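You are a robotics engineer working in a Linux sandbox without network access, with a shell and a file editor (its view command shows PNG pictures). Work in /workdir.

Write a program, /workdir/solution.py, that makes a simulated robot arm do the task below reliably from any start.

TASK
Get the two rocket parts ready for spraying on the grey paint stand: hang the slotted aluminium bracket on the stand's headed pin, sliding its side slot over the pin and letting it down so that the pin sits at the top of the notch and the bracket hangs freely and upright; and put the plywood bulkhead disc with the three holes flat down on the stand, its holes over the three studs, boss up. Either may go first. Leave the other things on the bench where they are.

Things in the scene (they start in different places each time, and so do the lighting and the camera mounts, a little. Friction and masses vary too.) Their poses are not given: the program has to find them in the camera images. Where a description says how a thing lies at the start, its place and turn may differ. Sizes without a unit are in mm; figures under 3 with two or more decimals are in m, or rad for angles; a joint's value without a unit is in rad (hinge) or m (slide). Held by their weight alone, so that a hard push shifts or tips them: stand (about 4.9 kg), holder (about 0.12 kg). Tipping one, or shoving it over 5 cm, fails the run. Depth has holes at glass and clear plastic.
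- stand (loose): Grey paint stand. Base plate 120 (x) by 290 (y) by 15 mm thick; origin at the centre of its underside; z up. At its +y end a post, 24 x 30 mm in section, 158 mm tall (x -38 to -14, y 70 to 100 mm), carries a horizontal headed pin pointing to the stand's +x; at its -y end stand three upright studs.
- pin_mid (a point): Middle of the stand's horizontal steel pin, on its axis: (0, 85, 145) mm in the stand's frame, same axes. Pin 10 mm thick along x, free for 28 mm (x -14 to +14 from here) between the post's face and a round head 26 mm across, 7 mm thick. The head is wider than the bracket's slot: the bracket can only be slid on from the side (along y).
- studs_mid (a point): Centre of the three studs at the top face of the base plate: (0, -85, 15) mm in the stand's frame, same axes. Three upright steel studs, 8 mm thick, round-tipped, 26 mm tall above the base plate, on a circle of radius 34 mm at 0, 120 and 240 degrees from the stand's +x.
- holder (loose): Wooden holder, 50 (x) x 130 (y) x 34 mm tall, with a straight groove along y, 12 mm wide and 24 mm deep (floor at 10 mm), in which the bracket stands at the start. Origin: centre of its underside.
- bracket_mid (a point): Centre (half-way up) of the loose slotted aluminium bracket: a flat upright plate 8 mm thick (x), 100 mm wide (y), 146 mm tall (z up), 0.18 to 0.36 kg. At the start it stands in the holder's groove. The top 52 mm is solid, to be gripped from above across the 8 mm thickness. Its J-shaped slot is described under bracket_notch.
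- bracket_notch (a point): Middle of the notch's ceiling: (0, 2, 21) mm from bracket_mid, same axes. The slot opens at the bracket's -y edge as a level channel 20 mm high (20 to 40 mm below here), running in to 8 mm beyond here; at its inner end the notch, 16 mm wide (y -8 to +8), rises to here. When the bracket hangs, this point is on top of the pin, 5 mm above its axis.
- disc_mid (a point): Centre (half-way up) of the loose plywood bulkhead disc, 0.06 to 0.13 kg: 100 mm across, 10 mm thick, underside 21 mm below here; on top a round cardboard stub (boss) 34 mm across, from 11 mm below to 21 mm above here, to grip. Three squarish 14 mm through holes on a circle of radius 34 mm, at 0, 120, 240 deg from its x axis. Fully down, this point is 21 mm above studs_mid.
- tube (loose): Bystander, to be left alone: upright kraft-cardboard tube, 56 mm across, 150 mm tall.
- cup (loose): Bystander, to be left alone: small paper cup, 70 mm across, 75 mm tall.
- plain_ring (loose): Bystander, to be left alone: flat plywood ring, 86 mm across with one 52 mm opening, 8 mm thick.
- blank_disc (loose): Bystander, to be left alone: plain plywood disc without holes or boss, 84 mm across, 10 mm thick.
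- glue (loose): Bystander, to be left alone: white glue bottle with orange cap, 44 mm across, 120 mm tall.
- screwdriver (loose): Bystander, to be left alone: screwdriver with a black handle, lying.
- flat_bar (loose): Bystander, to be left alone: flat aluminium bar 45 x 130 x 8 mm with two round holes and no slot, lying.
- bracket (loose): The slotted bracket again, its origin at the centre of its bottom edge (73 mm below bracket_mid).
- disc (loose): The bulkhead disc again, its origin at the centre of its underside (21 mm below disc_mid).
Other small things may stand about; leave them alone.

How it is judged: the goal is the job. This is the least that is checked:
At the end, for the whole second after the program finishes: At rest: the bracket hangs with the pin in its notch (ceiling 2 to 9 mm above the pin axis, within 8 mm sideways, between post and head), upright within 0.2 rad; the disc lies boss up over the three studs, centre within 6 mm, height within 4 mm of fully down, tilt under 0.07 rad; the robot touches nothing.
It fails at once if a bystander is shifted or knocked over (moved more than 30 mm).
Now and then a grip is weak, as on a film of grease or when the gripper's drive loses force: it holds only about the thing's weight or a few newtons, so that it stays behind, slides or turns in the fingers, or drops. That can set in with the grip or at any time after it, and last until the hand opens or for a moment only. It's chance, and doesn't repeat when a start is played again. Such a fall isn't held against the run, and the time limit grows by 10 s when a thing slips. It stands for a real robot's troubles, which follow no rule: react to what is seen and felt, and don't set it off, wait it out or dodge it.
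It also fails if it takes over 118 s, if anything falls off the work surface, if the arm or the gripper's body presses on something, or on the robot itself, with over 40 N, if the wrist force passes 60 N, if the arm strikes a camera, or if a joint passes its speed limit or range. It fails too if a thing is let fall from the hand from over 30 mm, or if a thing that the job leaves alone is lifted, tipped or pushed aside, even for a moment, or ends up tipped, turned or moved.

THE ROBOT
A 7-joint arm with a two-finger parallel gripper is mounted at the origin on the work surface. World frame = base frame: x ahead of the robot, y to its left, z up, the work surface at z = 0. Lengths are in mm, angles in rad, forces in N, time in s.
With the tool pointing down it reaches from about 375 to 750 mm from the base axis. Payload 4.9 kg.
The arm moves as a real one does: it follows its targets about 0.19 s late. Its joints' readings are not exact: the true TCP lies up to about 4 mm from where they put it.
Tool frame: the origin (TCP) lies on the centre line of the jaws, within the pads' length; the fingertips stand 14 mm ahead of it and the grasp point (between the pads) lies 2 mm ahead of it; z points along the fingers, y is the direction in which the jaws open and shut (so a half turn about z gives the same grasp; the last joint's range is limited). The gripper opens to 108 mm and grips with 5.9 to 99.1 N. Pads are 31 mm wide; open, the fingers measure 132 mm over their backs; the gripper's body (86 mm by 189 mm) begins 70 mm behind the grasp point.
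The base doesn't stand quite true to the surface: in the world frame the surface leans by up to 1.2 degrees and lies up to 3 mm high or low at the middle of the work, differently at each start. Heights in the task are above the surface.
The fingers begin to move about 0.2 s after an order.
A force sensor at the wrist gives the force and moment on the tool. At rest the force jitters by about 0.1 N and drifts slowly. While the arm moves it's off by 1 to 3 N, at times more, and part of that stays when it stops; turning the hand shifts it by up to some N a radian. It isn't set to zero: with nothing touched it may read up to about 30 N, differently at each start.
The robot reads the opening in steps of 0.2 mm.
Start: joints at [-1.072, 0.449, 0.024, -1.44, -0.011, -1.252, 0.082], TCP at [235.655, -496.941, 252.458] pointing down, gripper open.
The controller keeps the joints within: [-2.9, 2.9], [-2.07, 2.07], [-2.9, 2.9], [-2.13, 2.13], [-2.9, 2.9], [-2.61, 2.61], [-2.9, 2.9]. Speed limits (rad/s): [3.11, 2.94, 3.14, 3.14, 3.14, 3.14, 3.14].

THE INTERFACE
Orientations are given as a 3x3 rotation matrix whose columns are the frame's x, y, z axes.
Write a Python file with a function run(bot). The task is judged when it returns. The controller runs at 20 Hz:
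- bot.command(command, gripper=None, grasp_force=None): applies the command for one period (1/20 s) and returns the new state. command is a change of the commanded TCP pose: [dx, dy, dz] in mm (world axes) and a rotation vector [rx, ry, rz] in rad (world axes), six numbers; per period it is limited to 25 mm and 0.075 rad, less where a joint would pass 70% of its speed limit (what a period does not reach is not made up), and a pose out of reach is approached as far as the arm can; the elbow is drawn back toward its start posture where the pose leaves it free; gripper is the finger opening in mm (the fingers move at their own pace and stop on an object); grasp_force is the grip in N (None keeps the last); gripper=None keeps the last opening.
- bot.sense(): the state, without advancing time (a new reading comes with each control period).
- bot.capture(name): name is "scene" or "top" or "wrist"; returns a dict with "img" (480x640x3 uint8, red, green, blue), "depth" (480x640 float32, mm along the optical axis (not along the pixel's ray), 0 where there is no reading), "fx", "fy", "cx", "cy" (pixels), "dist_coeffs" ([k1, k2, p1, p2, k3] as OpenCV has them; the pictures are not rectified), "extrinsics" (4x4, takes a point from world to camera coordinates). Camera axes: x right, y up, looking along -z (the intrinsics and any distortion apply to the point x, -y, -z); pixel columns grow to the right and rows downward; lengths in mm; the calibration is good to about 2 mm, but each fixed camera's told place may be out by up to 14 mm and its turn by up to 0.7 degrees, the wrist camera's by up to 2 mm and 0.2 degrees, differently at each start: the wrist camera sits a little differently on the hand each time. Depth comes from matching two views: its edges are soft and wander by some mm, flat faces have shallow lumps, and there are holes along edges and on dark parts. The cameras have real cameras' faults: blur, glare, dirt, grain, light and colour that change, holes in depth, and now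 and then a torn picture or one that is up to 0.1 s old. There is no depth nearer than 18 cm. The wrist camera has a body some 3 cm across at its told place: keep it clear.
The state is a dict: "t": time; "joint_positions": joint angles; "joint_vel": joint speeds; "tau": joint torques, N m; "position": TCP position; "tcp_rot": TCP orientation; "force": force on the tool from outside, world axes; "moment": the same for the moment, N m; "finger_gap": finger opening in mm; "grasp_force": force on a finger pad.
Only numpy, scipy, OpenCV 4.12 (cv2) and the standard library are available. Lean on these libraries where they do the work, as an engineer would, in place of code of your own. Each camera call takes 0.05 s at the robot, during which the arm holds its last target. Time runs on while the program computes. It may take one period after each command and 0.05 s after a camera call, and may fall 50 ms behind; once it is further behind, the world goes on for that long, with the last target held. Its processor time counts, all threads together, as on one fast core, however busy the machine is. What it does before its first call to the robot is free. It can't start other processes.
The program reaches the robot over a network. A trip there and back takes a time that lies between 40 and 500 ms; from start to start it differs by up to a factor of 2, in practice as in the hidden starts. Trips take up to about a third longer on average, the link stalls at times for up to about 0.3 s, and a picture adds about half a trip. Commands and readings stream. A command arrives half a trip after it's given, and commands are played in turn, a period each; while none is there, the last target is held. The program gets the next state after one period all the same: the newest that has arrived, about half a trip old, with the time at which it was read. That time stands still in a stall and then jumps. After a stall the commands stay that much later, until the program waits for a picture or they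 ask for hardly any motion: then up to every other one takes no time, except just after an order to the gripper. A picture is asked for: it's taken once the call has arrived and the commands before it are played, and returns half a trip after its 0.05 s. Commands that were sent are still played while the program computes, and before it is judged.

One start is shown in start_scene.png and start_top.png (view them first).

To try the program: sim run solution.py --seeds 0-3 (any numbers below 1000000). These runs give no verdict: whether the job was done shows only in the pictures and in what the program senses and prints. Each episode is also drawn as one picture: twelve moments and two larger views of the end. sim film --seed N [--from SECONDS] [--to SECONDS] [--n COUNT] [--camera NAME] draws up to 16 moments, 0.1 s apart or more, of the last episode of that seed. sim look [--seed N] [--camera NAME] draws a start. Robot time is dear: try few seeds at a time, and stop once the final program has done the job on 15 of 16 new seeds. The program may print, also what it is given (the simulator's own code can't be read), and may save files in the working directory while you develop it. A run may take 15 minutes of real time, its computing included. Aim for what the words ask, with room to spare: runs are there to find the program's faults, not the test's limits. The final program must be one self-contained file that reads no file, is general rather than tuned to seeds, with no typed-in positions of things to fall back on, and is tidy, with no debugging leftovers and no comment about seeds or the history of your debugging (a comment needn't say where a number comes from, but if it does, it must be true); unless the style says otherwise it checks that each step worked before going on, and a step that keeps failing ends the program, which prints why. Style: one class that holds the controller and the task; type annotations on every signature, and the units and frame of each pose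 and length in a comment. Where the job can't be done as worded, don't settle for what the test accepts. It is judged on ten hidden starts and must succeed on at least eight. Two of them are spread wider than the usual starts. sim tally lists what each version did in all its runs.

```bash
cd /workdir; ls -la; sim --help; nproc; python3 --version
```

View /workdir/start_scene.png

View /workdir/start_top.png

```text
total 824
drwxr-xr-x  3 agent agent   4096 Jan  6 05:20 .
drwxr-xr-x 23 root  root    4096 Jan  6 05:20 ..
drwxr-xr-x  2 agent agent   4096 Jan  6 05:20 pics
-rw-r--r--  1 agent agent 357405 Jan  1  1970 start_scene.png
-rw-r--r--  1 agent agent 469444 Jan  1  1970 start_top.png
usage: sim [-h] {run,look,film,tally} ...

positional arguments:
  {run,look,film,tally}

options:
  -h, --help            show this help message and exit
4
Python 3.13.15
```

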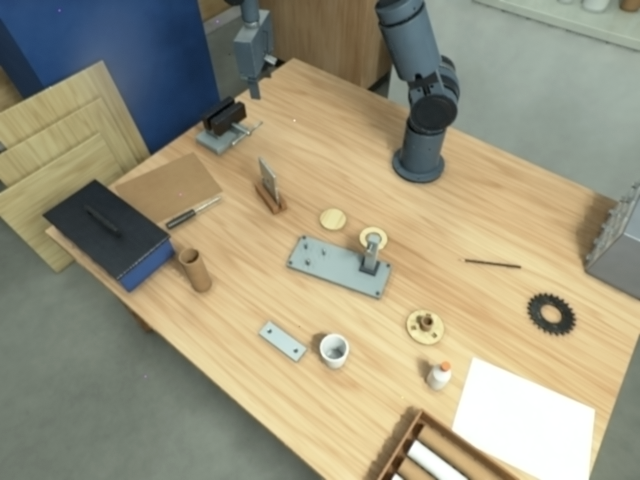

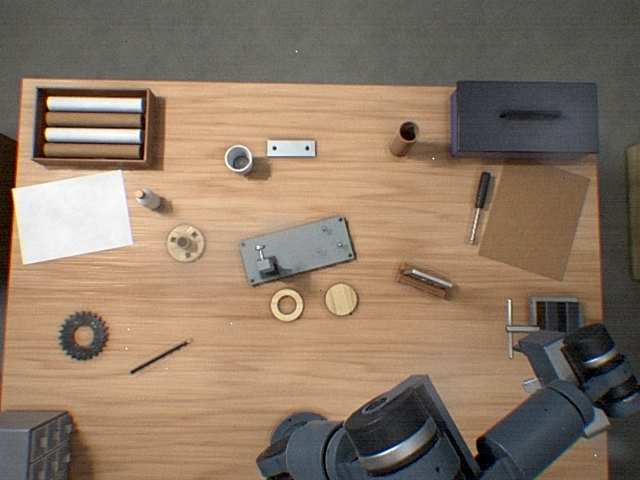

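```bash
cd /workdir; for c in run look film tally; do sim $c -h; done; ls pics; for s in 1 2 3 4 5 6; do sim look --seed $s --camera top; done; python3 -c "import cv2,scipy,numpy;print(cv2.__version__,scipy.__version__,numpy.__version__)"; python3 -c "import matplotlib"
```

```text
usage: sim run [-h] [--seeds SEEDS] [--film] program

positional arguments:
  program

options:
  -h, --help     show this help message and exit
  --seeds SEEDS
  --film
usage: sim look [-h] [--seed SEED] [--camera CAMERA]

options:
  -h, --help       show this help message and exit
  --seed SEED
  --camera CAMERA
usage: sim film [-h] [--seed SEED] [--from START] [--to STOP] [--n N]
                [--camera CAMERA]

options:
  -h, --help       show this help message and exit
  --seed SEED
  --from START
  --to STOP
  --n N
  --camera CAMERA
usage: sim tally [-h] [program]

positional arguments:
  program

options:
  -h, --help  show this help message and exit
picture: /workdir/pics/look_1.png
picture: /workdir/pics/look_2.png
picture: /workdir/pics/look_3.png
picture: /workdir/pics/look_4.png
picture: /workdir/pics/look_5.png
picture: /workdir/pics/look_6.png
4.12.0 1.16.1 2.3.5
Traceback (most recent call last):
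  File "<string>", line 1, in <module>
    import matplotlib
ModuleNotFoundError: No module named 'matplotlib'
```

```bash
cd /workdir; for s in 7 8 9 10 11 12; do sim look --seed $s --camera top; done; python3 -c "
import cv2,numpy as np
im=[cv2.imread(f'pics/look_{i}.png') for i in range(1,13)]
print(im[0].shape)
for k in range(2):
  cv2.imwrite(f'pics/m{k}.png',np.vstack([np.hstack(im[6*k:6*k+3]),np.hstack(im[6*k+3:6*k+6])]))
"
```

View /workdir/pics/m0.png

View /workdir/pics/m1.png

```text
picture: /workdir/pics/look_7.png
picture: /workdir/pics/look_8.png
picture: /workdir/pics/look_9.png
picture: /workdir/pics/look_10.png
picture: /workdir/pics/look_11.png
picture: /workdir/pics/look_12.png
(480, 640, 3)
```

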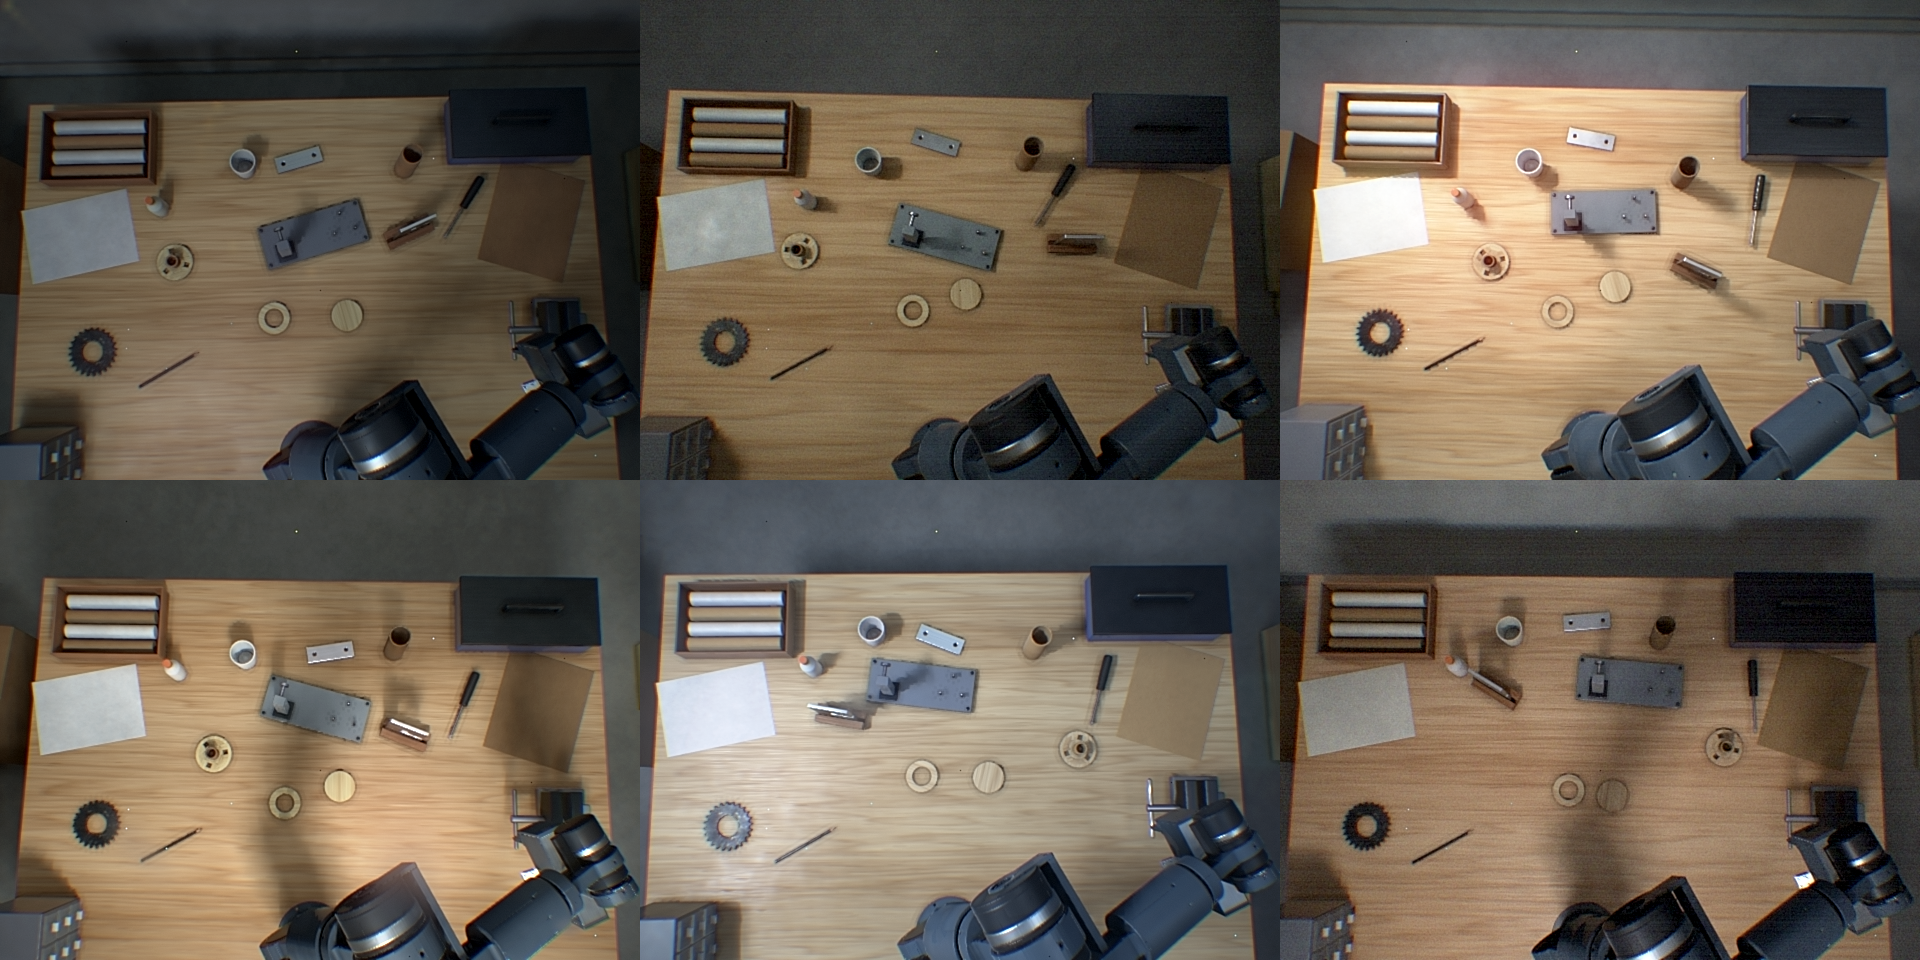

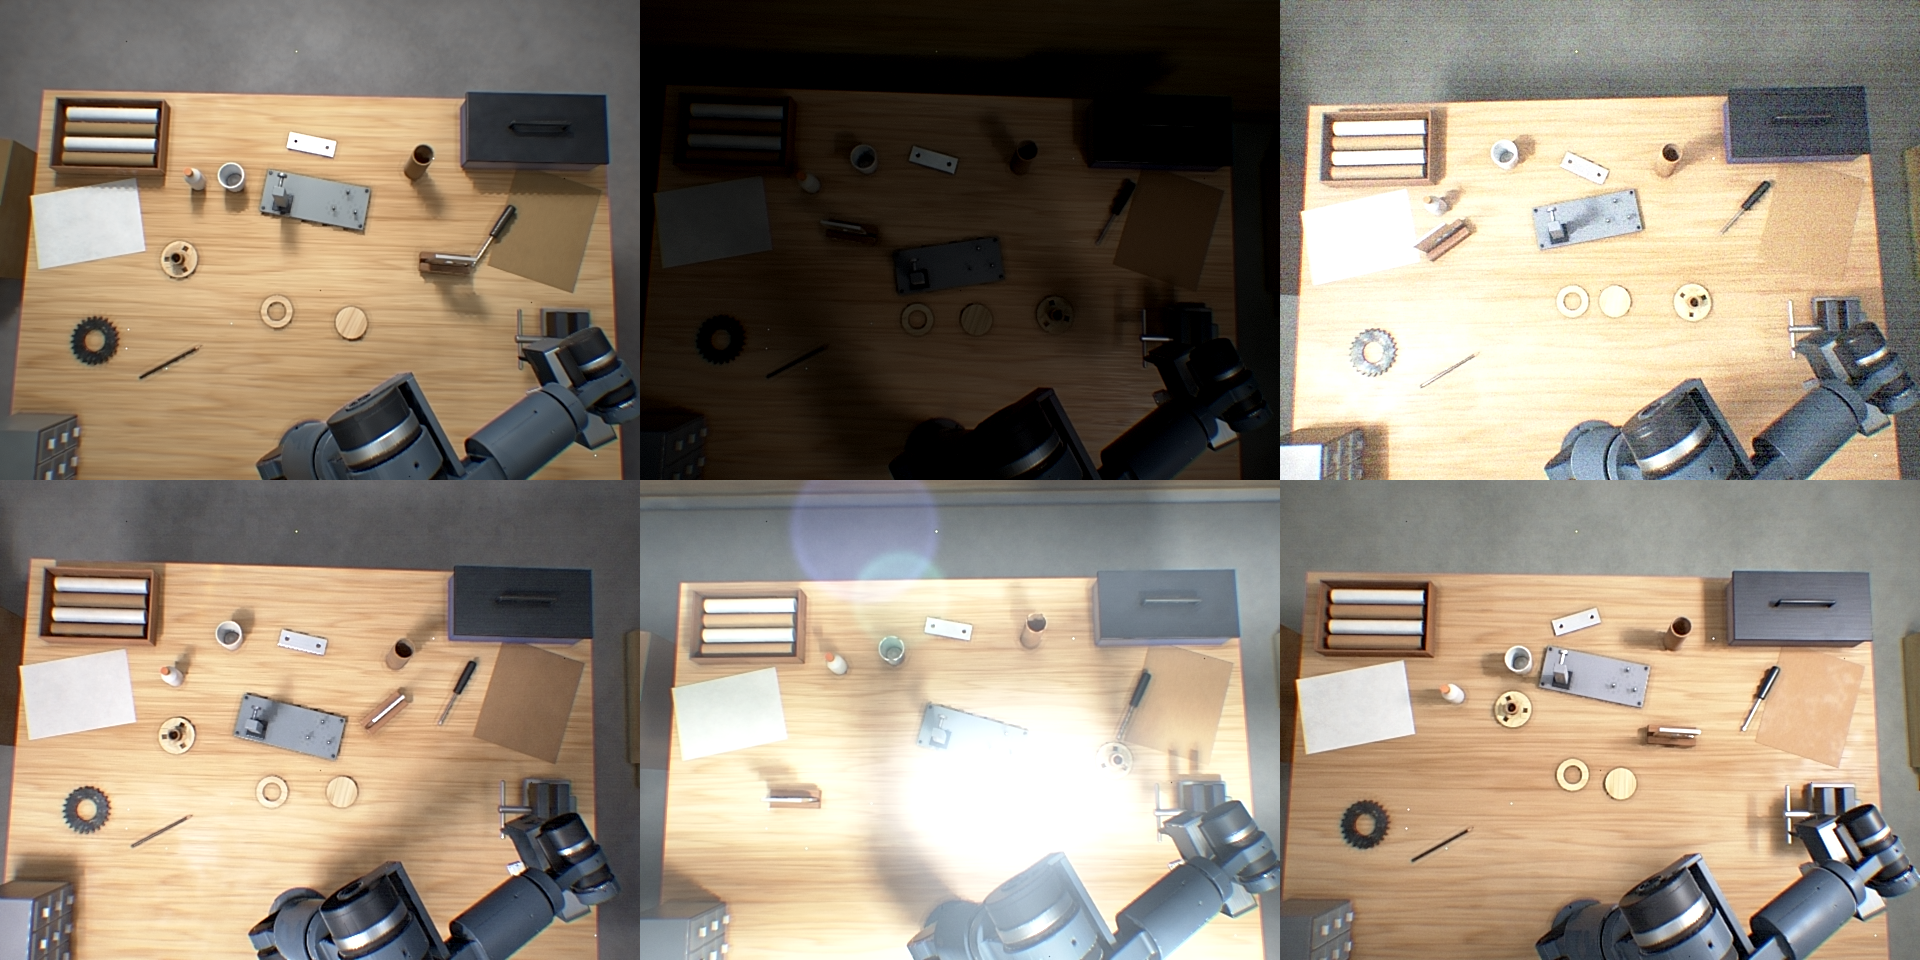

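```bash
cd /workdir; mkdir -p data; cat > probe.py <<'E'
import numpy as np, pickle, time, os
from scipy.spatial.transform import Rotation as Ro
def run(bot):
    s=bot.sense(); print(s)
    out={}
    for n in ['top','scene','wrist']:
        out[n]=(bot.capture(n),bot.sense()); print(n,bot.sense()['t'],{k:v for k,v in out[n][0].items() if k not in('img','depth')})
    p=np.array(s['position']);R=np.array(s['tcp_rot'])
    log=[]
    def go(p1,R1,T):
        nonlocal p,R
        n=int(T*20); p0=p.copy();R0=R.copy(); rv=Ro.from_matrix(R1@R0.T).as_rotvec()
        for i in range(1,n+1):
            u=i/n;u=u*u*(3-2*u)
            pn=p0+(p1-p0)*u;Rn=Ro.from_rotvec(rv*u).as_matrix()@R0
            s=bot.command(np.r_[pn-p,Ro.from_matrix(Rn@R.T).as_rotvec()]);p,R=pn,Rn;log.append((p.copy(),s))
        for i in range(12): log.append((p.copy(),bot.command(np.zeros(6))))
    R0=R.copy()
    go(np.array([400,-330,330.]),Ro.from_euler('z',0.4).as_matrix()@R0,2)
    out['w1']=(bot.capture('wrist'),bot.sense())
    go(np.array([500,0,300.]),Ro.from_euler('z',1.1).as_matrix()@R0,2)
    out['w2']=(bot.capture('wrist'),bot.sense()); print(bot.sense(),p,R)
    go(np.array([450,250,250.]),Ro.from_euler('z',1.1).as_matrix()@R0,2)
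    out['w3']=(bot.capture('wrist'),bot.sense())
    out['log']=log
    pickle.dump(out,open('data/p0.pkl','wb'))
E
sim run probe.py --seeds 0
```

```text
seed 0: ran (12.85 s)
  peaks (forces smoothed over 0.04 s; joint_speed as a share of its limit): {'wrist_N': 0.75, 'joint_speed': 0.13}
  printed:
    {'t': 0.0, 'joint_positions': array([-1.07180302,  0.44931482,  0.02436438, -1.44024143, -0.01105223,
           -1.25235872,  0.08161566]), 'joint_vel': array([-0.0022278 , -0.0008132 , -0.00176182,  0.00021155,  0.00102177,
            0.00364938,  0.0005002 ]), 'tau': array([-2.75682157e-01, -4.32470857e+01, -2.06529651e+00,  1.66097513e+01,
           -8.77516878e-01,  5.56077564e-02,  4.44368030e-03]), 'position': array([ 235.67915003, -496.88892908,  252.4295516 ]), 'tcp_rot': array([[ 4.28459290e-01, -9.03561086e-01, -1.96615346e-05],
           [-9.03561066e-01, -4.28459285e-01,  2.05494560e-04],
           [-1.94101055e-04, -7.02806561e-05, -9.99999979e-01]]), 'force': array([  4.64934956,   8.92671797, -14.95165681]), 'moment': array([ 0.2828781 , -0.01672761,  0.07658749]), 'grasp_force': 0.0, 'finger_gap': 107.559}
    top 0.4 {'fx': 537.64, 'fy': 537.64, 'cx': 319.5, 'cy': 239.5, 'dist_coeffs': array([0., 0., 0., 0., 0.]), 'extrinsics': array([[-1.30229081e-02, -9.99861211e-01, -1.03905122e-02,
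            -2.49495454e+01],
           [ 9.92088041e-01, -1.42179197e-02,  1.24736400e-01,
            -5.72473767e+02],
           [-1.24866819e-01, -8.68387226e-03,  9.92135509e-01,
            -1.40228389e+03],
           [ 0.00000000e+00,  0.00000000e+00,  0.00000000e+00,
             1.00000000e+00]])}
    scene 0.975 {'fx': 425.88, 'fy': 425.88, 'cx': 319.5, 'cy': 239.5, 'dist_coeffs': array([-0.05,  0.06,  0.  ,  0.  ,  0.  ]), 'extrinsics': array([[-6.36539558e-01,  7.70917868e-01,  2.24283962e-02,
             3.51857060e+02],
           [-6.41076797e-01, -5.45050468e-01,  5.40315212e-01,
             2.78418973e+02],
           [ 4.28763259e-01,  3.29553682e-01,  8.41163741e-01,
            -1.51968502e+03],
           [ 0.00000000e+00,  0.00000000e+00,  0.00000000e+00,
             1.00000000e+00]])}
    wrist 1.625 {'fx': 488.06666666666666, 'fy': 488.06666666666666, 'cx': 312.68666666666667, 'cy': 232.29333333333332, 'dist_coeffs': array([0., 0., 0., 0., 0.]), 'extrinsics': array([[-9.03658285e-01, -4.28253992e-01,  4.71015232e-04,
            -1.99871664e+01],
           [ 4.15409159e-01, -8.76820711e-01, -2.42117060e-01,
            -5.02127827e+02],
           [ 1.04100593e-01, -2.18595423e-01,  9.70246931e-01,
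            -5.66465151e+02],
           [ 0.00000000e+00,  0.00000000e+00,  0.00000000e+00,
             1.00000000e+00]])}
    {'t': 8.125, 'joint_positions': array([-0.07316548,  0.28288144,  0.20311715, -1.54532748, -0.05834963,
           -1.31898133,  0.16481365]), 'joint_vel': array([ 0.01701278,  0.0049547 , -0.01841384,  0.00425211,  0.00812123,
            0.00011904, -0.00628154]), 'tau': array([  0.32618356, -27.77423212,  -1.22213403,  16.71781649,
            -0.26938338,  -0.38482203,  -0.10340506]), 'position': array([ 5.00116658e+02, -1.31876717e-01,  3.00013160e+02]), 'tcp_rot': array([[ 9.99602572e-01, -2.81882172e-02,  3.50448663e-04],
           [-2.81881731e-02, -9.99602626e-01, -1.30109517e-04],
           [ 3.53976959e-04,  1.20179300e-04, -9.99999930e-01]]), 'force': array([ -0.0336225 ,   7.3224597 , -14.93560072]), 'moment': array([0.11555183, 0.04086134, 0.01828155]), 'grasp_force': 0.0, 'finger_gap': 107.559} [500.   0. 300.] [[ 9.99607744e-01 -2.80057364e-02 -1.92056660e-04]
     [-2.80057223e-02 -9.99607760e-01  7.56890311e-05]
     [-1.94101055e-04 -7.02806561e-05 -9.99999979e-01]]
seed 0 drawn, picture: /workdir/pics/film_1_0.png
1 run
```

```bash
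cd /workdir; cat > viz.py <<'E'
import cv2,numpy as np,pickle
def cloud(c):
    v,u=np.mgrid[:480,:640]
    K=np.array([[c['fx'],0,c['cx']],[0,c['fy'],c['cy']],[0,0,1]])
    n=cv2.undistortPoints(np.stack([u,v],-1).reshape(-1,1,2).astype(np.float32),K,np.array(c['dist_coeffs'])).reshape(480,640,2)
    d=c['depth'];P=np.stack([n[...,0]*d,-n[...,1]*d,-d],-1)
    T=np.linalg.inv(c['extrinsics']);W=P@T[:3,:3].T+T[:3,3];W[d<=0]=np.nan;return W
def hv(c,lo=-10,hi=60):
    z=cloud(c)[...,2];im=cv2.applyColorMap(np.clip((np.nan_to_num(z)-lo)/(hi-lo)*255,0,255).astype(np.uint8),cv2.COLORMAP_TURBO);im[np.isnan(z)]=0;return im
def row(c): return np.hstack([c['img'][...,::-1],hv(c),hv(c,0,200)])
E
python3 -c "
from viz import *
o=pickle.load(open('data/p0.pkl','rb'))
cv2.imwrite('pics/a.png',np.vstack([row(o[k][0]) for k in ['top','scene','wrist']]))
cv2.imwrite('pics/b.png',np.vstack([row(o[k][0]) for k in ['w1','w2','w3']]))
np.set_printoptions(precision=3,suppress=True)
for k in ['wrist','w1','w2','w3']:
  c,s=o[k];T=np.eye(4);T[:3,:3]=s['tcp_rot'];T[:3,3]=s['position'];print(np.linalg.inv(T)@np.linalg.inv(c['extrinsics']))
for p,s in o['log'][:110]: print(round(s['t'],3),p,s['position'],s['force'])
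"
```

View /workdir/pics/a.png

View /workdir/pics/b.png

View /workdir/pics/film_1_0.png

```text
[[  -0.       0.97     0.242   74.343]
 [   1.       0.      -0.      19.962]
 [  -0.001    0.242   -0.97  -175.607]
 [   0.       0.       0.       1.   ]]
[[  -0.       0.97     0.242   74.314]
 [   1.       0.      -0.      20.068]
 [  -0.001    0.242   -0.97  -175.669]
 [   0.       0.       0.       1.   ]]
[[  -0.001    0.97     0.242   74.288]
 [   1.       0.001   -0.      20.221]
 [  -0.001    0.242   -0.97  -175.684]
 [   0.       0.       0.       1.   ]]
[[  -0.001    0.97     0.242   74.406]
 [   1.       0.001   -0.      20.223]
 [  -0.001    0.242   -0.97  -175.698]
 [   0.       0.       0.       1.   ]]
1.675 [ 235.982 -496.581  252.573] [ 235.692 -496.907  252.455] [  4.617   8.892 -14.948]
1.725 [ 236.87  -495.679  252.992] [ 235.683 -496.916  252.452] [  4.64    8.956 -15.002]
1.783 [ 238.313 -494.213  253.673] [ 235.697 -496.915  252.456] [  4.511   8.909 -15.041]
1.833 [ 240.28  -492.216  254.602] [ 235.696 -496.917  252.46 ] [  4.665   8.879 -15.027]
1.85 [ 242.74  -489.718  255.763] [ 235.681 -496.917  252.458] [  4.738   9.036 -15.018]
1.9 [ 245.662 -486.75   257.142] [ 235.69  -496.908  252.446] [  4.715   8.992 -15.   ]
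1.95 [ 249.015 -483.345  258.725] [ 235.698 -496.904  252.447] [  4.742   8.944 -14.952]
1.983 [ 252.769 -479.532  260.497] [ 235.682 -496.912  252.461] [  4.698   8.852 -15.032]
2.033 [ 256.892 -475.345  262.443] [ 235.67  -496.915  252.453] [  4.73    8.953 -14.969]
2.117 [ 261.354 -470.813  264.55 ] [ 235.686 -496.915  252.494] [  4.517   8.879 -15.004]
2.167 [ 266.125 -465.968  266.802] [ 235.854 -496.852  252.688] [  4.303   8.905 -15.376]
2.2 [ 271.172 -460.841  269.185] [ 236.174 -496.72   252.956] [  3.879   8.667 -15.129]
2.233 [ 276.467 -455.464  271.684] [ 236.739 -496.372  253.332] [  4.061   8.857 -14.959]
2.283 [ 281.977 -449.868  274.285] [ 237.947 -495.145  253.909] [  4.576   9.365 -14.869]
2.383 [ 287.671 -444.084  276.973] [ 241.835 -490.92   255.57 ] [  3.64    8.257 -15.806]
2.433 [ 293.52  -438.144  279.734] [ 244.549 -488.142  256.777] [  4.558   9.012 -16.051]
2.433 [ 299.492 -432.079  282.554] [ 244.549 -488.142  256.777] [  4.558   9.012 -16.051]
2.483 [ 305.557 -425.919  285.416] [ 247.686 -484.975  258.232] [  3.733   8.521 -15.539]
2.533 [ 311.683 -419.698  288.308] [ 251.219 -481.407  259.876] [  2.066   8.53  -14.875]
2.583 [ 317.84  -413.444  291.215] [ 255.123 -477.475  261.721] [  3.717   8.748 -14.889]
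2.633 [ 323.996 -407.191  294.121] [ 259.372 -473.185  263.714] [  4.137   8.499 -15.218]
2.717 [ 330.123 -400.97   297.013] [ 267.134 -465.366  267.367] [  4.542  10.477 -16.486]
2.767 [ 336.187 -394.81   299.876] [ 272.143 -460.286  269.722] [  5.168  10.526 -16.454]
2.833 [ 342.159 -388.745  302.695] [ 279.219 -453.166  273.041] [  4.26   10.046 -15.11 ]
2.883 [ 348.008 -382.805  305.456] [ 284.502 -447.943  275.492] [  4.763   8.523 -14.55 ]
2.942 [ 353.703 -377.021  308.145] [ 289.439 -443.139  277.846] [  5.126   9.935 -15.088]
2.992 [ 359.212 -371.425  310.746] [ 292.929 -439.371  279.567] [  3.433   7.373 -14.942]
3.008 [ 364.507 -366.048  313.245] [ 294.132 -438.003  280.146] [  2.001   7.192 -14.999]
3.033 [ 369.554 -360.921  315.628] [ 296.109 -435.815  281.078] [  3.902   7.884 -13.558]
3.083 [ 374.325 -356.076  317.88 ] [ 300.755 -430.894  283.194] [  4.154  10.265 -14.352]
3.167 [ 378.787 -351.544  319.986] [ 310.101 -421.396  287.4  ] [  2.935   8.658 -15.867]
3.217 [ 382.911 -347.356  321.933] [ 316.033 -415.12   290.043] [  2.923   7.612 -14.406]
3.283 [ 386.664 -343.544  323.705] [ 324.144 -406.799  293.828] [  4.285   8.589 -15.443]
3.333 [ 390.018 -340.139  325.288] [ 330.295 -400.77   296.812] [  4.014   8.214 -15.866]
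3.358 [ 392.939 -337.171  326.667] [ 333.354 -397.778  298.295] [  3.419   7.717 -15.619]
3.408 [ 395.399 -334.673  327.828] [ 339.378 -391.828  301.2  ] [  2.331   8.599 -14.394]
3.458 [ 397.366 -332.675  328.756] [ 345.227 -385.963  303.997] [  3.479   9.295 -14.767]
3.533 [ 398.809 -331.21   329.438] [ 353.721 -377.391  307.997] [  4.26    9.168 -16.67 ]
3.583 [ 399.697 -330.308  329.857] [ 359.161 -371.908  310.561] [  3.157   9.017 -15.119]
3.592 [ 400. -330.  330.] [ 360.028 -371.015  310.983] [  2.731   9.617 -15.003]
3.633 [ 400. -330.  330.] [ 364.351 -366.644  313.02 ] [  2.191   8.933 -16.779]
3.683 [ 400. -330.  330.] [ 369.308 -361.592  315.347] [  3.161   8.791 -14.675]
3.775 [ 400. -330.  330.] [ 377.648 -353.099  319.299] [  3.334   8.48  -14.306]
3.825 [ 400. -330.  330.] [ 381.723 -348.925  321.223] [  4.329   8.952 -14.658]
3.833 [ 400. -330.  330.] [ 382.379 -348.259  321.53 ] [  3.824   8.932 -14.472]
3.883 [ 400. -330.  330.] [ 386.027 -344.518  323.259] [  3.786   9.096 -15.152]
3.933 [ 400. -330.  330.] [ 389.297 -341.184  324.814] [  2.269   9.782 -15.719]
4.008 [ 400. -330.  330.] [ 393.353 -337.004  326.742] [  2.855   9.96  -15.022]
4.067 [ 400. -330.  330.] [ 395.78  -334.49   327.896] [  2.98    8.903 -14.036]
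4.117 [ 400. -330.  330.] [ 397.368 -332.853  328.684] [  3.26    8.53  -14.801]
4.167 [ 400. -330.  330.] [ 398.595 -331.627  329.286] [  2.869   8.632 -15.022]
4.217 [ 400. -330.  330.] [ 399.229 -330.979  329.748] [  3.107   8.971 -14.798]
4.85 [ 400.184 -329.392  329.945] [ 399.918 -330.119  330.035] [  2.601   8.789 -15.149]
4.967 [ 400.725 -327.608  329.783] [ 399.981 -330.041  330.021] [  2.599   8.972 -15.141]
5.033 [ 401.603 -324.71   329.519] [ 399.976 -330.041  330.028] [  2.564   8.935 -15.168]
5.083 [ 402.8  -320.76  329.16] [ 399.966 -330.067  330.049] [  2.566   8.924 -15.193]
5.1 [ 404.297 -315.82   328.711] [ 399.974 -330.067  330.047] [  2.493   8.929 -15.225]
5.125 [ 406.075 -309.952  328.178] [ 399.963 -330.079  330.045] [  2.382   8.917 -15.176]
5.175 [ 408.116 -303.218  327.565] [ 399.966 -330.078  330.046] [  2.48    8.85  -15.122]
5.283 [ 410.4  -295.68  326.88] [ 399.961 -330.065  330.044] [  2.598   8.861 -15.119]
5.333 [ 412.909 -287.399  326.127] [ 399.983 -330.014  330.031] [  2.488   8.812 -15.183]
5.375 [ 415.625 -278.438  325.312] [ 400.094 -329.831  330.045] [  2.36    8.915 -15.025]
5.425 [ 418.528 -268.857  324.442] [ 400.374 -329.21   329.946] [  2.354   8.547 -14.929]
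5.45 [ 421.6  -258.72  323.52] [ 400.544 -328.605  329.76 ] [  2.24    8.266 -14.613]
5.5 [ 424.822 -248.088  322.553] [ 401.054 -326.746  329.229] [  2.004   8.187 -15.007]
5.55 [ 428.175 -237.023  321.548] [ 401.733 -324.369  328.85 ] [  2.548   9.102 -14.124]
5.617 [ 431.641 -225.586  320.508] [ 402.84  -320.456  328.555] [  2.102   9.121 -14.846]
5.667 [ 435.2  -213.84  319.44] [ 403.734 -317.027  328.433] [  3.371   9.072 -14.291]
5.725 [ 438.834 -201.847  318.35 ] [ 404.975 -312.955  328.327] [  3.161   7.564 -14.002]
5.775 [ 442.525 -189.667  317.243] [ 406.374 -308.63   328.006] [  2.378   7.179 -14.657]
5.842 [ 446.253 -177.365  316.124] [ 408.769 -300.896  327.215] [  2.775   7.34  -15.606]
5.892 [ 450. -165.  315.] [ 411.003 -293.712  326.534] [  2.215   6.683 -13.73 ]
5.908 [ 453.747 -152.635  313.876] [ 411.838 -291.094  326.313] [  2.839   7.446 -14.416]
5.95 [ 457.475 -140.332  312.757] [ 414.052 -284.127  325.744] [  3.772   8.346 -13.847]
6.0 [ 461.166 -128.153  311.65 ] [ 416.938 -275.073  325.039] [  3.404   9.336 -13.765]
6.067 [ 464.8  -116.16  310.56] [ 421.03  -262.017  323.973] [  1.759   9.572 -14.215]
6.117 [ 468.359 -104.414  309.492] [ 424.202 -251.711  323.102] [  1.336   8.965 -14.635]
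6.158 [471.825 -92.977 308.452] [ 426.932 -242.811  322.339] [  0.57    8.353 -14.203]
6.208 [475.178 -81.912 307.447] [ 430.303 -231.776  321.385] [  0.245   7.541 -14.191]
6.275 [478.4  -71.28 306.48] [ 434.953 -216.504  320.04 ] [ -0.337   8.006 -14.857]
6.325 [481.472 -61.143 305.558] [ 438.528 -204.72   319.001] [ -0.158   7.306 -12.959]
6.375 [484.375 -51.562 304.688] [ 442.164 -192.723  317.933] [  1.788   7.894 -15.315]
6.375 [487.091 -42.601 303.873] [ 442.164 -192.723  317.933] [  1.788   7.894 -15.315]
6.425 [489.6  -34.32 303.12] [ 445.838 -180.583  316.857] [ -0.239   8.116 -16.265]
6.475 [491.884 -26.782 302.435] [ 449.528 -168.343  315.767] [  0.102   8.086 -14.782]
6.583 [493.925 -20.048 301.822] [ 457.486 -141.861  313.391] [ -0.613   6.776 -15.483]
6.633 [495.703 -14.18  301.289] [ 461.092 -129.767  312.289] [  0.523   7.917 -15.215]
6.683 [497.2   -9.24 300.84] [ 464.655 -117.814  311.288] [  3.179   7.682 -13.966]
6.725 [498.397  -5.29  300.481] [ 467.542 -108.059  310.669] [  1.568   7.754 -13.945]
6.767 [499.275  -2.392 300.217] [470.384 -98.481 310.074] [  0.614   7.476 -15.61 ]
6.817 [499.816  -0.608 300.055] [473.699 -87.309 309.257] [  0.992   7.208 -15.168]
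6.892 [500.   0. 300.] [478.149 -71.275 307.628] [  0.525   7.428 -13.099]
6.942 [500.   0. 300.] [480.795 -61.195 306.439] [  0.245   8.25  -14.257]
6.983 [500.   0. 300.] [483.04  -53.214 305.612] [  0.697   7.947 -14.385]
7.033 [500.   0. 300.] [485.702 -44.21  304.771] [  1.162   6.72  -14.403]
7.075 [500.   0. 300.] [487.771 -37.22  304.131] [  0.136   7.845 -13.979]
7.117 [500.   0. 300.] [489.729 -30.793 303.531] [ -0.427   8.852 -14.092]
7.167 [500.   0. 300.] [491.953 -23.958 302.869] [  0.331   9.343 -12.993]
7.225 [500.   0. 300.] [494.237 -17.088 302.088] [  0.326   8.103 -15.044]
7.275 [500.   0. 300.] [495.861 -12.165 301.463] [ -0.139   7.052 -15.577]
7.333 [500.   0. 300.] [497.406  -7.268 300.841] [  0.564   7.413 -15.123]
7.383 [500.   0. 300.] [498.361  -4.244 300.456] [  0.007   8.147 -14.767]
7.417 [500.   0. 300.] [498.816  -2.969 300.298] [ -0.51    7.968 -14.832]
7.433 [500.   0. 300.] [498.978  -2.522 300.231] [ -0.112   8.067 -15.137]
8.175 [499.908   0.461 299.908] [500.104  -0.038 300.002] [  0.008   7.431 -14.933]
8.225 [499.637   1.813 299.637] [500.082   0.004 300.023] [  0.024   7.278 -14.849]
8.233 [499.198   4.008 299.198] [500.084   0.007 300.023] [  0.063   7.293 -14.85 ]
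8.258 [498.6   7.  298.6] [500.065  -0.    300.024] [  0.171   7.208 -14.951]
8.308 [497.852  10.742 297.852] [500.054  -0.029 300.036] [ -0.047   7.17  -14.913]
8.408 [496.962  15.188 296.962] [500.026  -0.092 300.05 ] [ -0.088   7.147 -14.826]
```

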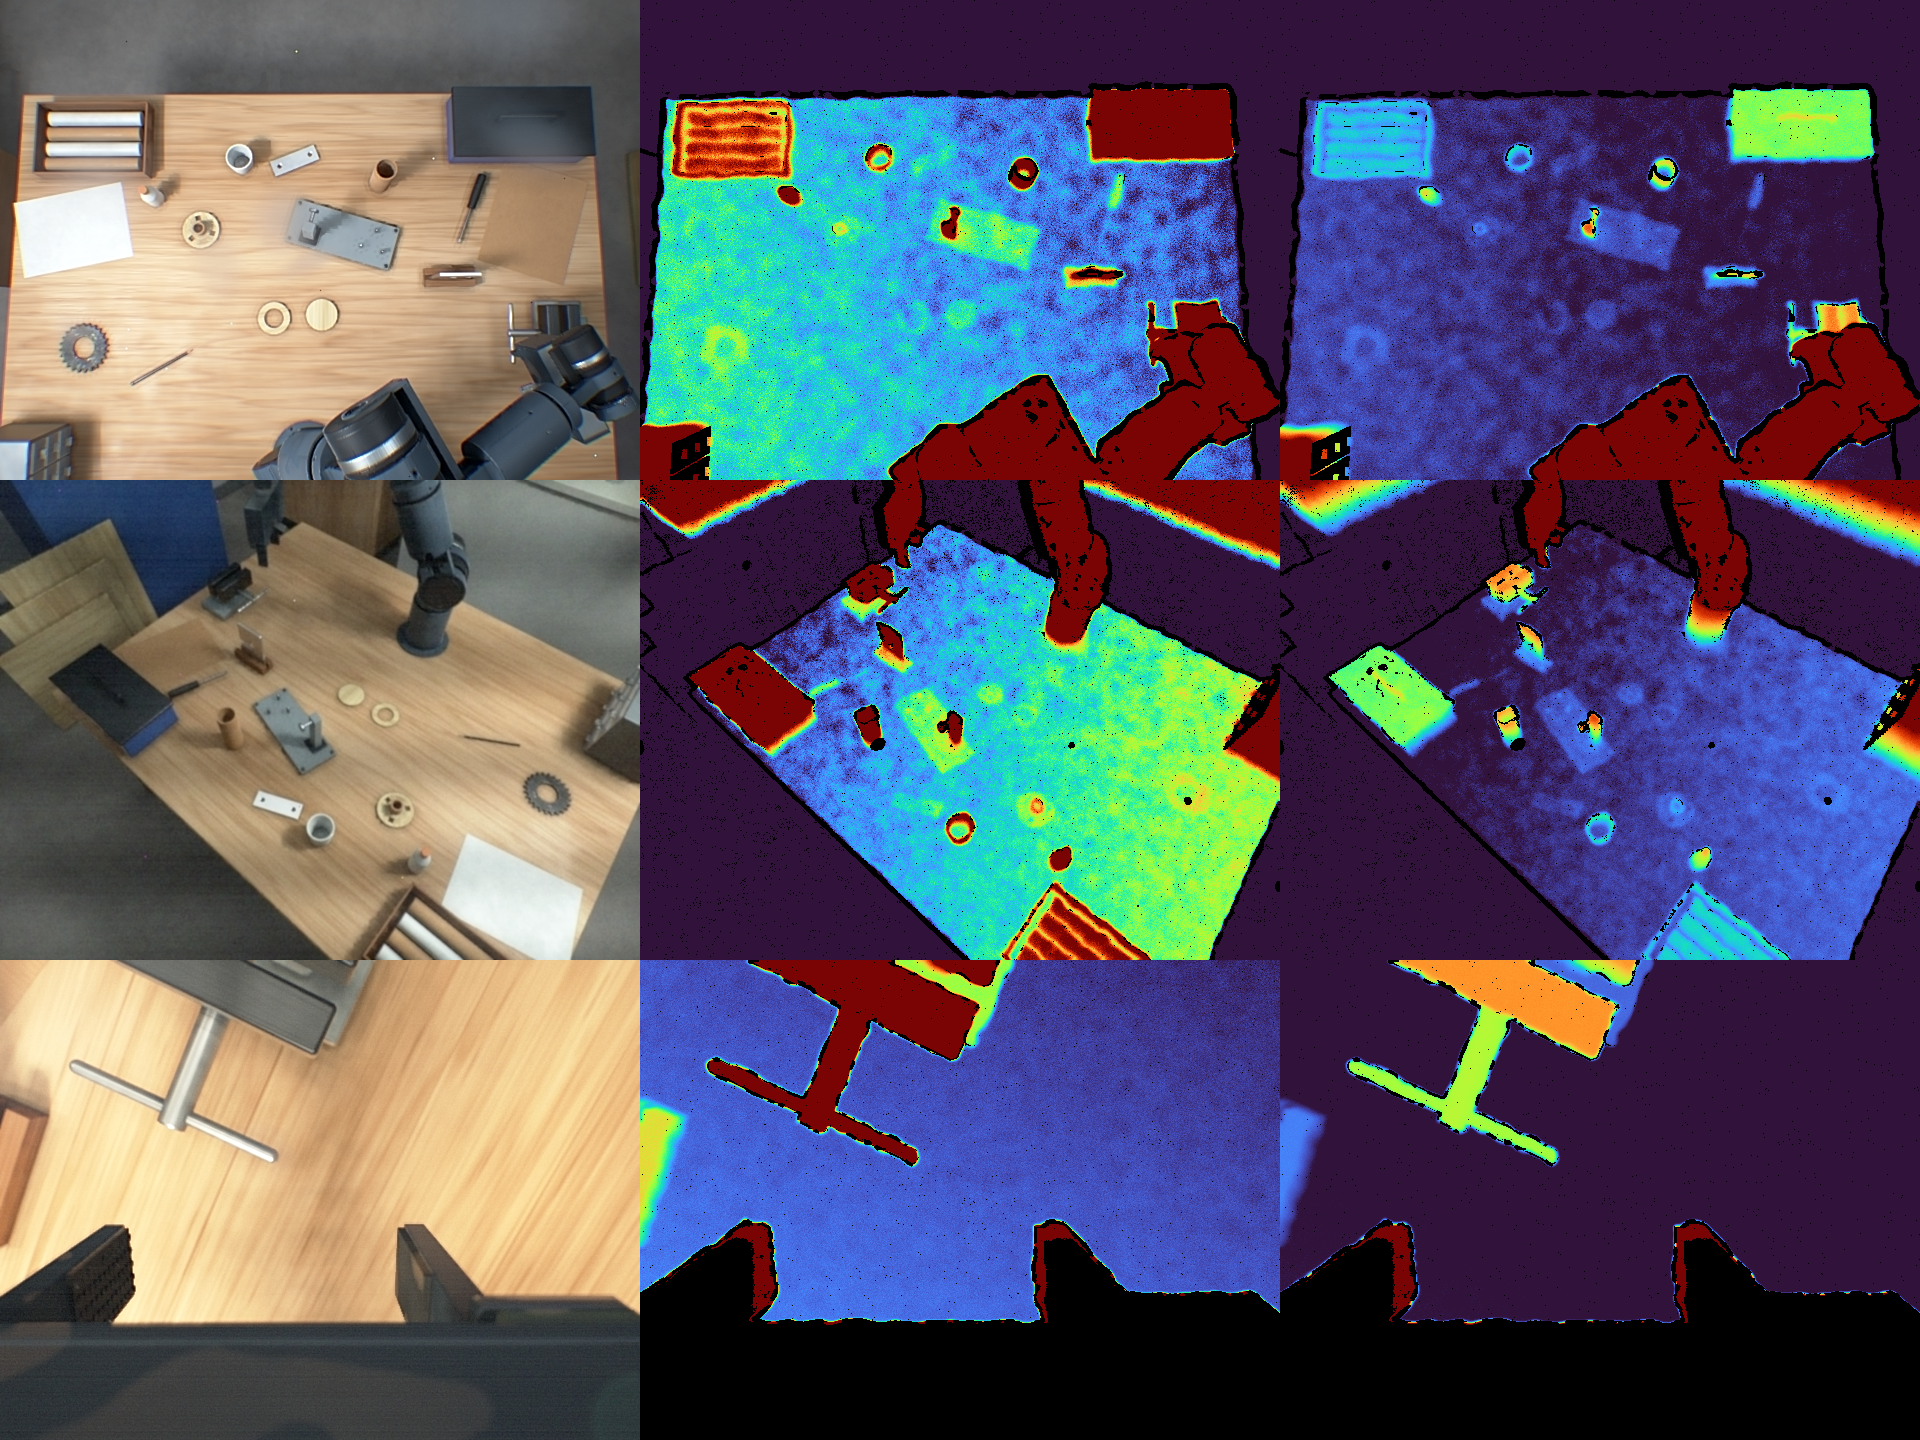

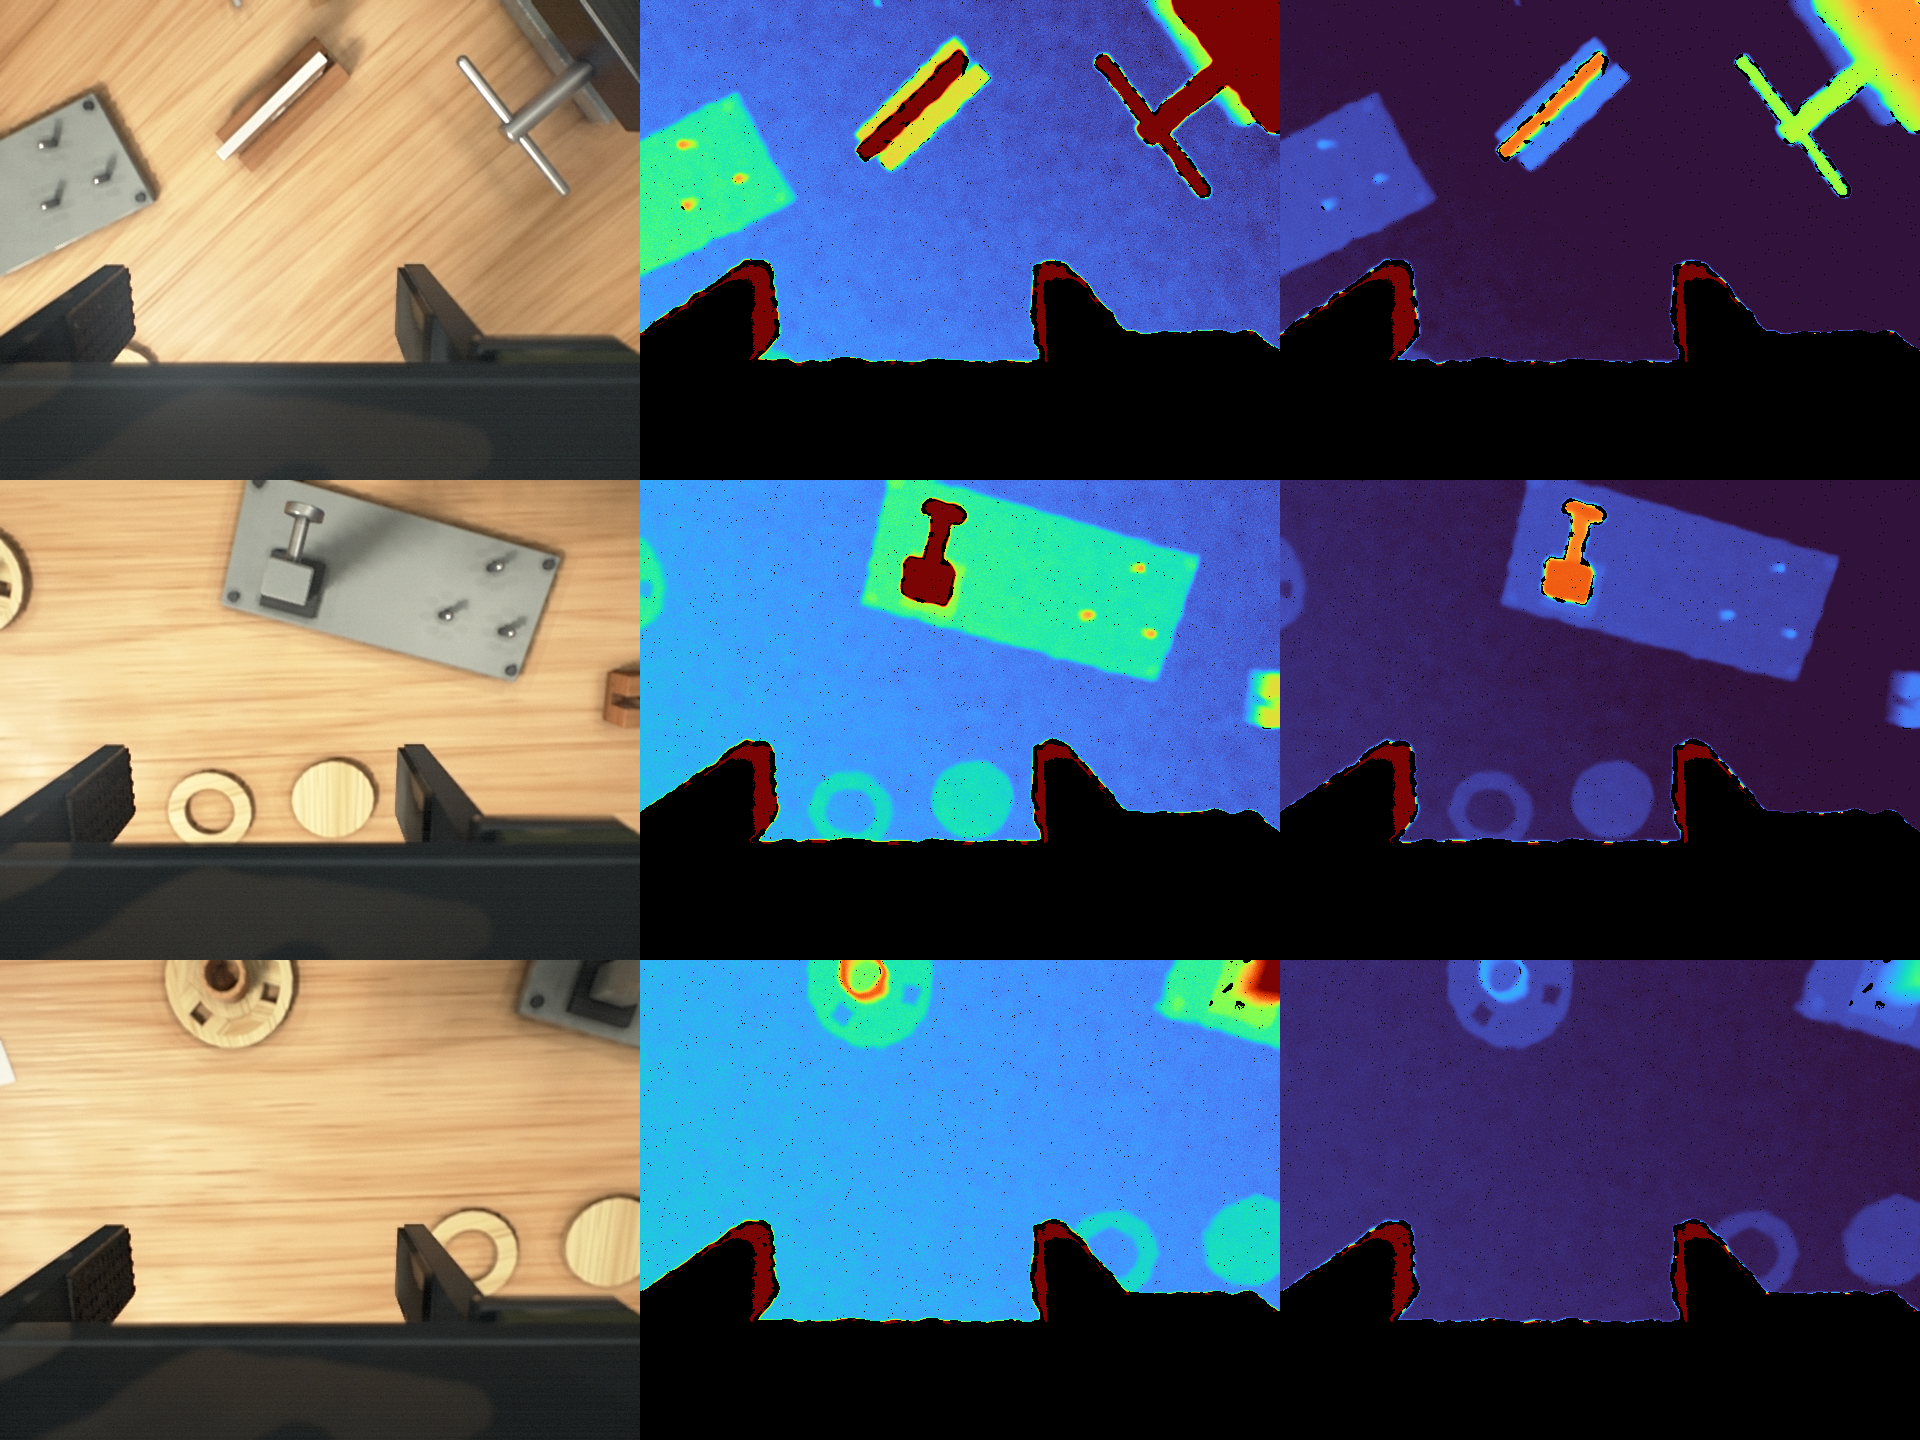

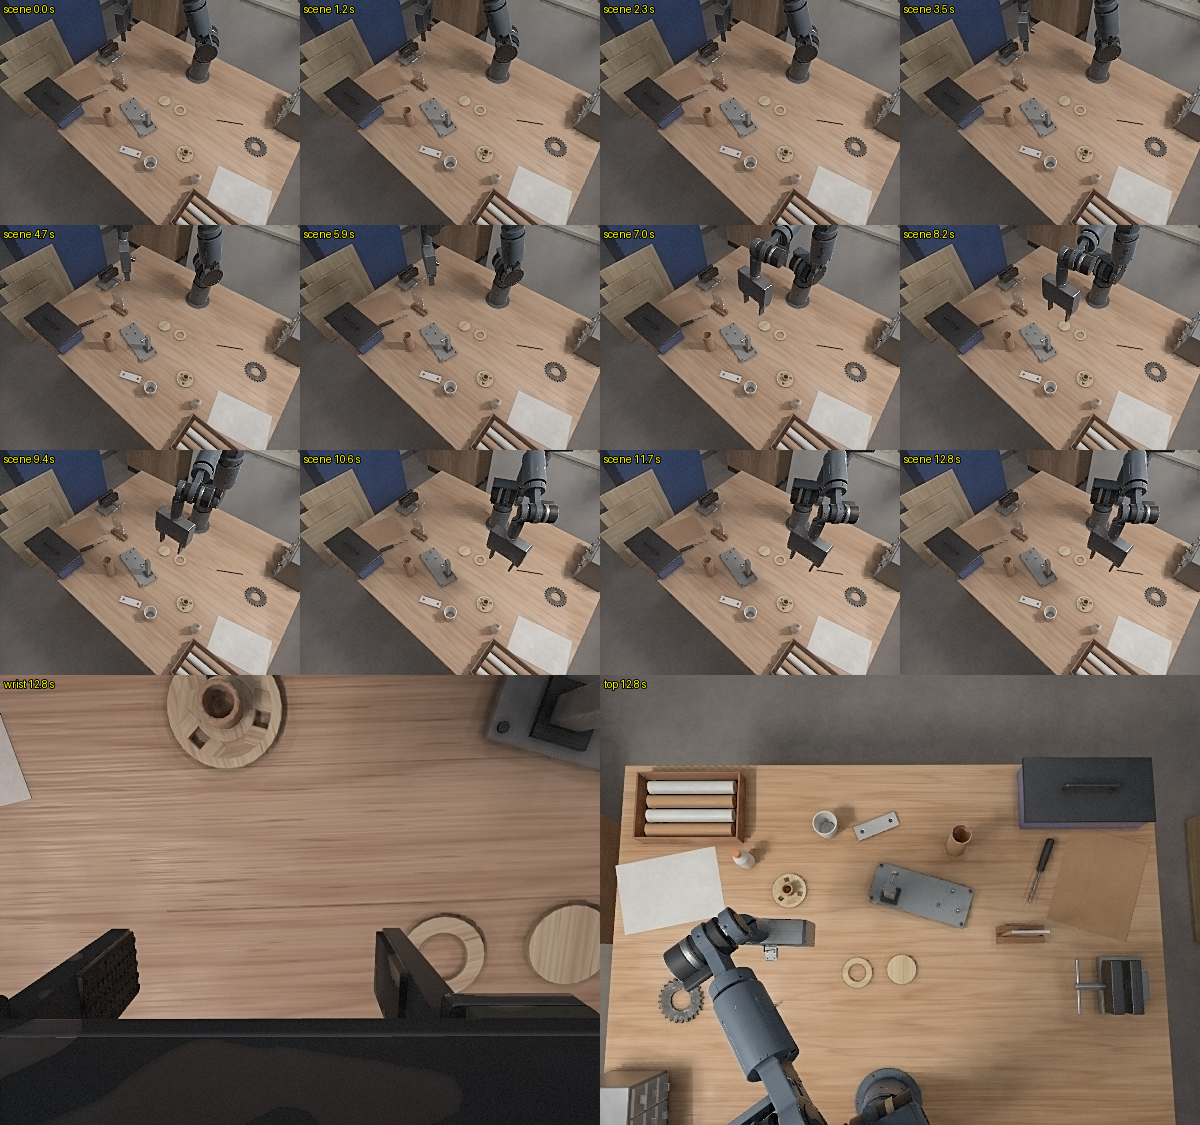

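```bash
cd /workdir; cat > probe2.py <<'E'
import numpy as np, pickle, time, os
def run(bot):
    out={n:bot.capture(n) for n in ['top','scene','wrist']}
    out['top2']=bot.capture('top')
    f='data/c_%d.pkl'%int(out['top']['img'].sum()); print(f,bot.sense()['t'])
    pickle.dump(out,open(f,'wb'))
E
sim run probe2.py --seeds 4-12 | grep -E "data/|ran"
```

```text
seed 4: ran (3.61 s)
    data/c_94852881.pkl 2.0667
seed 5: ran (4.72 s)
    data/c_109807227.pkl 3.125
seed 6: ran (4.7 s)
    data/c_77569698.pkl 3.1417
seed 7: ran (4.68 s)
    data/c_114139083.pkl 3.125
seed 8: ran (4.09 s)
    data/c_14832806.pkl 2.6
seed 9: ran (3.99 s)
    data/c_164488650.pkl 2.4417
seed 10: ran (4.64 s)
    data/c_129402470.pkl 3.075
seed 11: ran (4.81 s)
    data/c_178618709.pkl 3.1167
seed 12: ran (4.62 s)
    data/c_139960695.pkl 3.1
```

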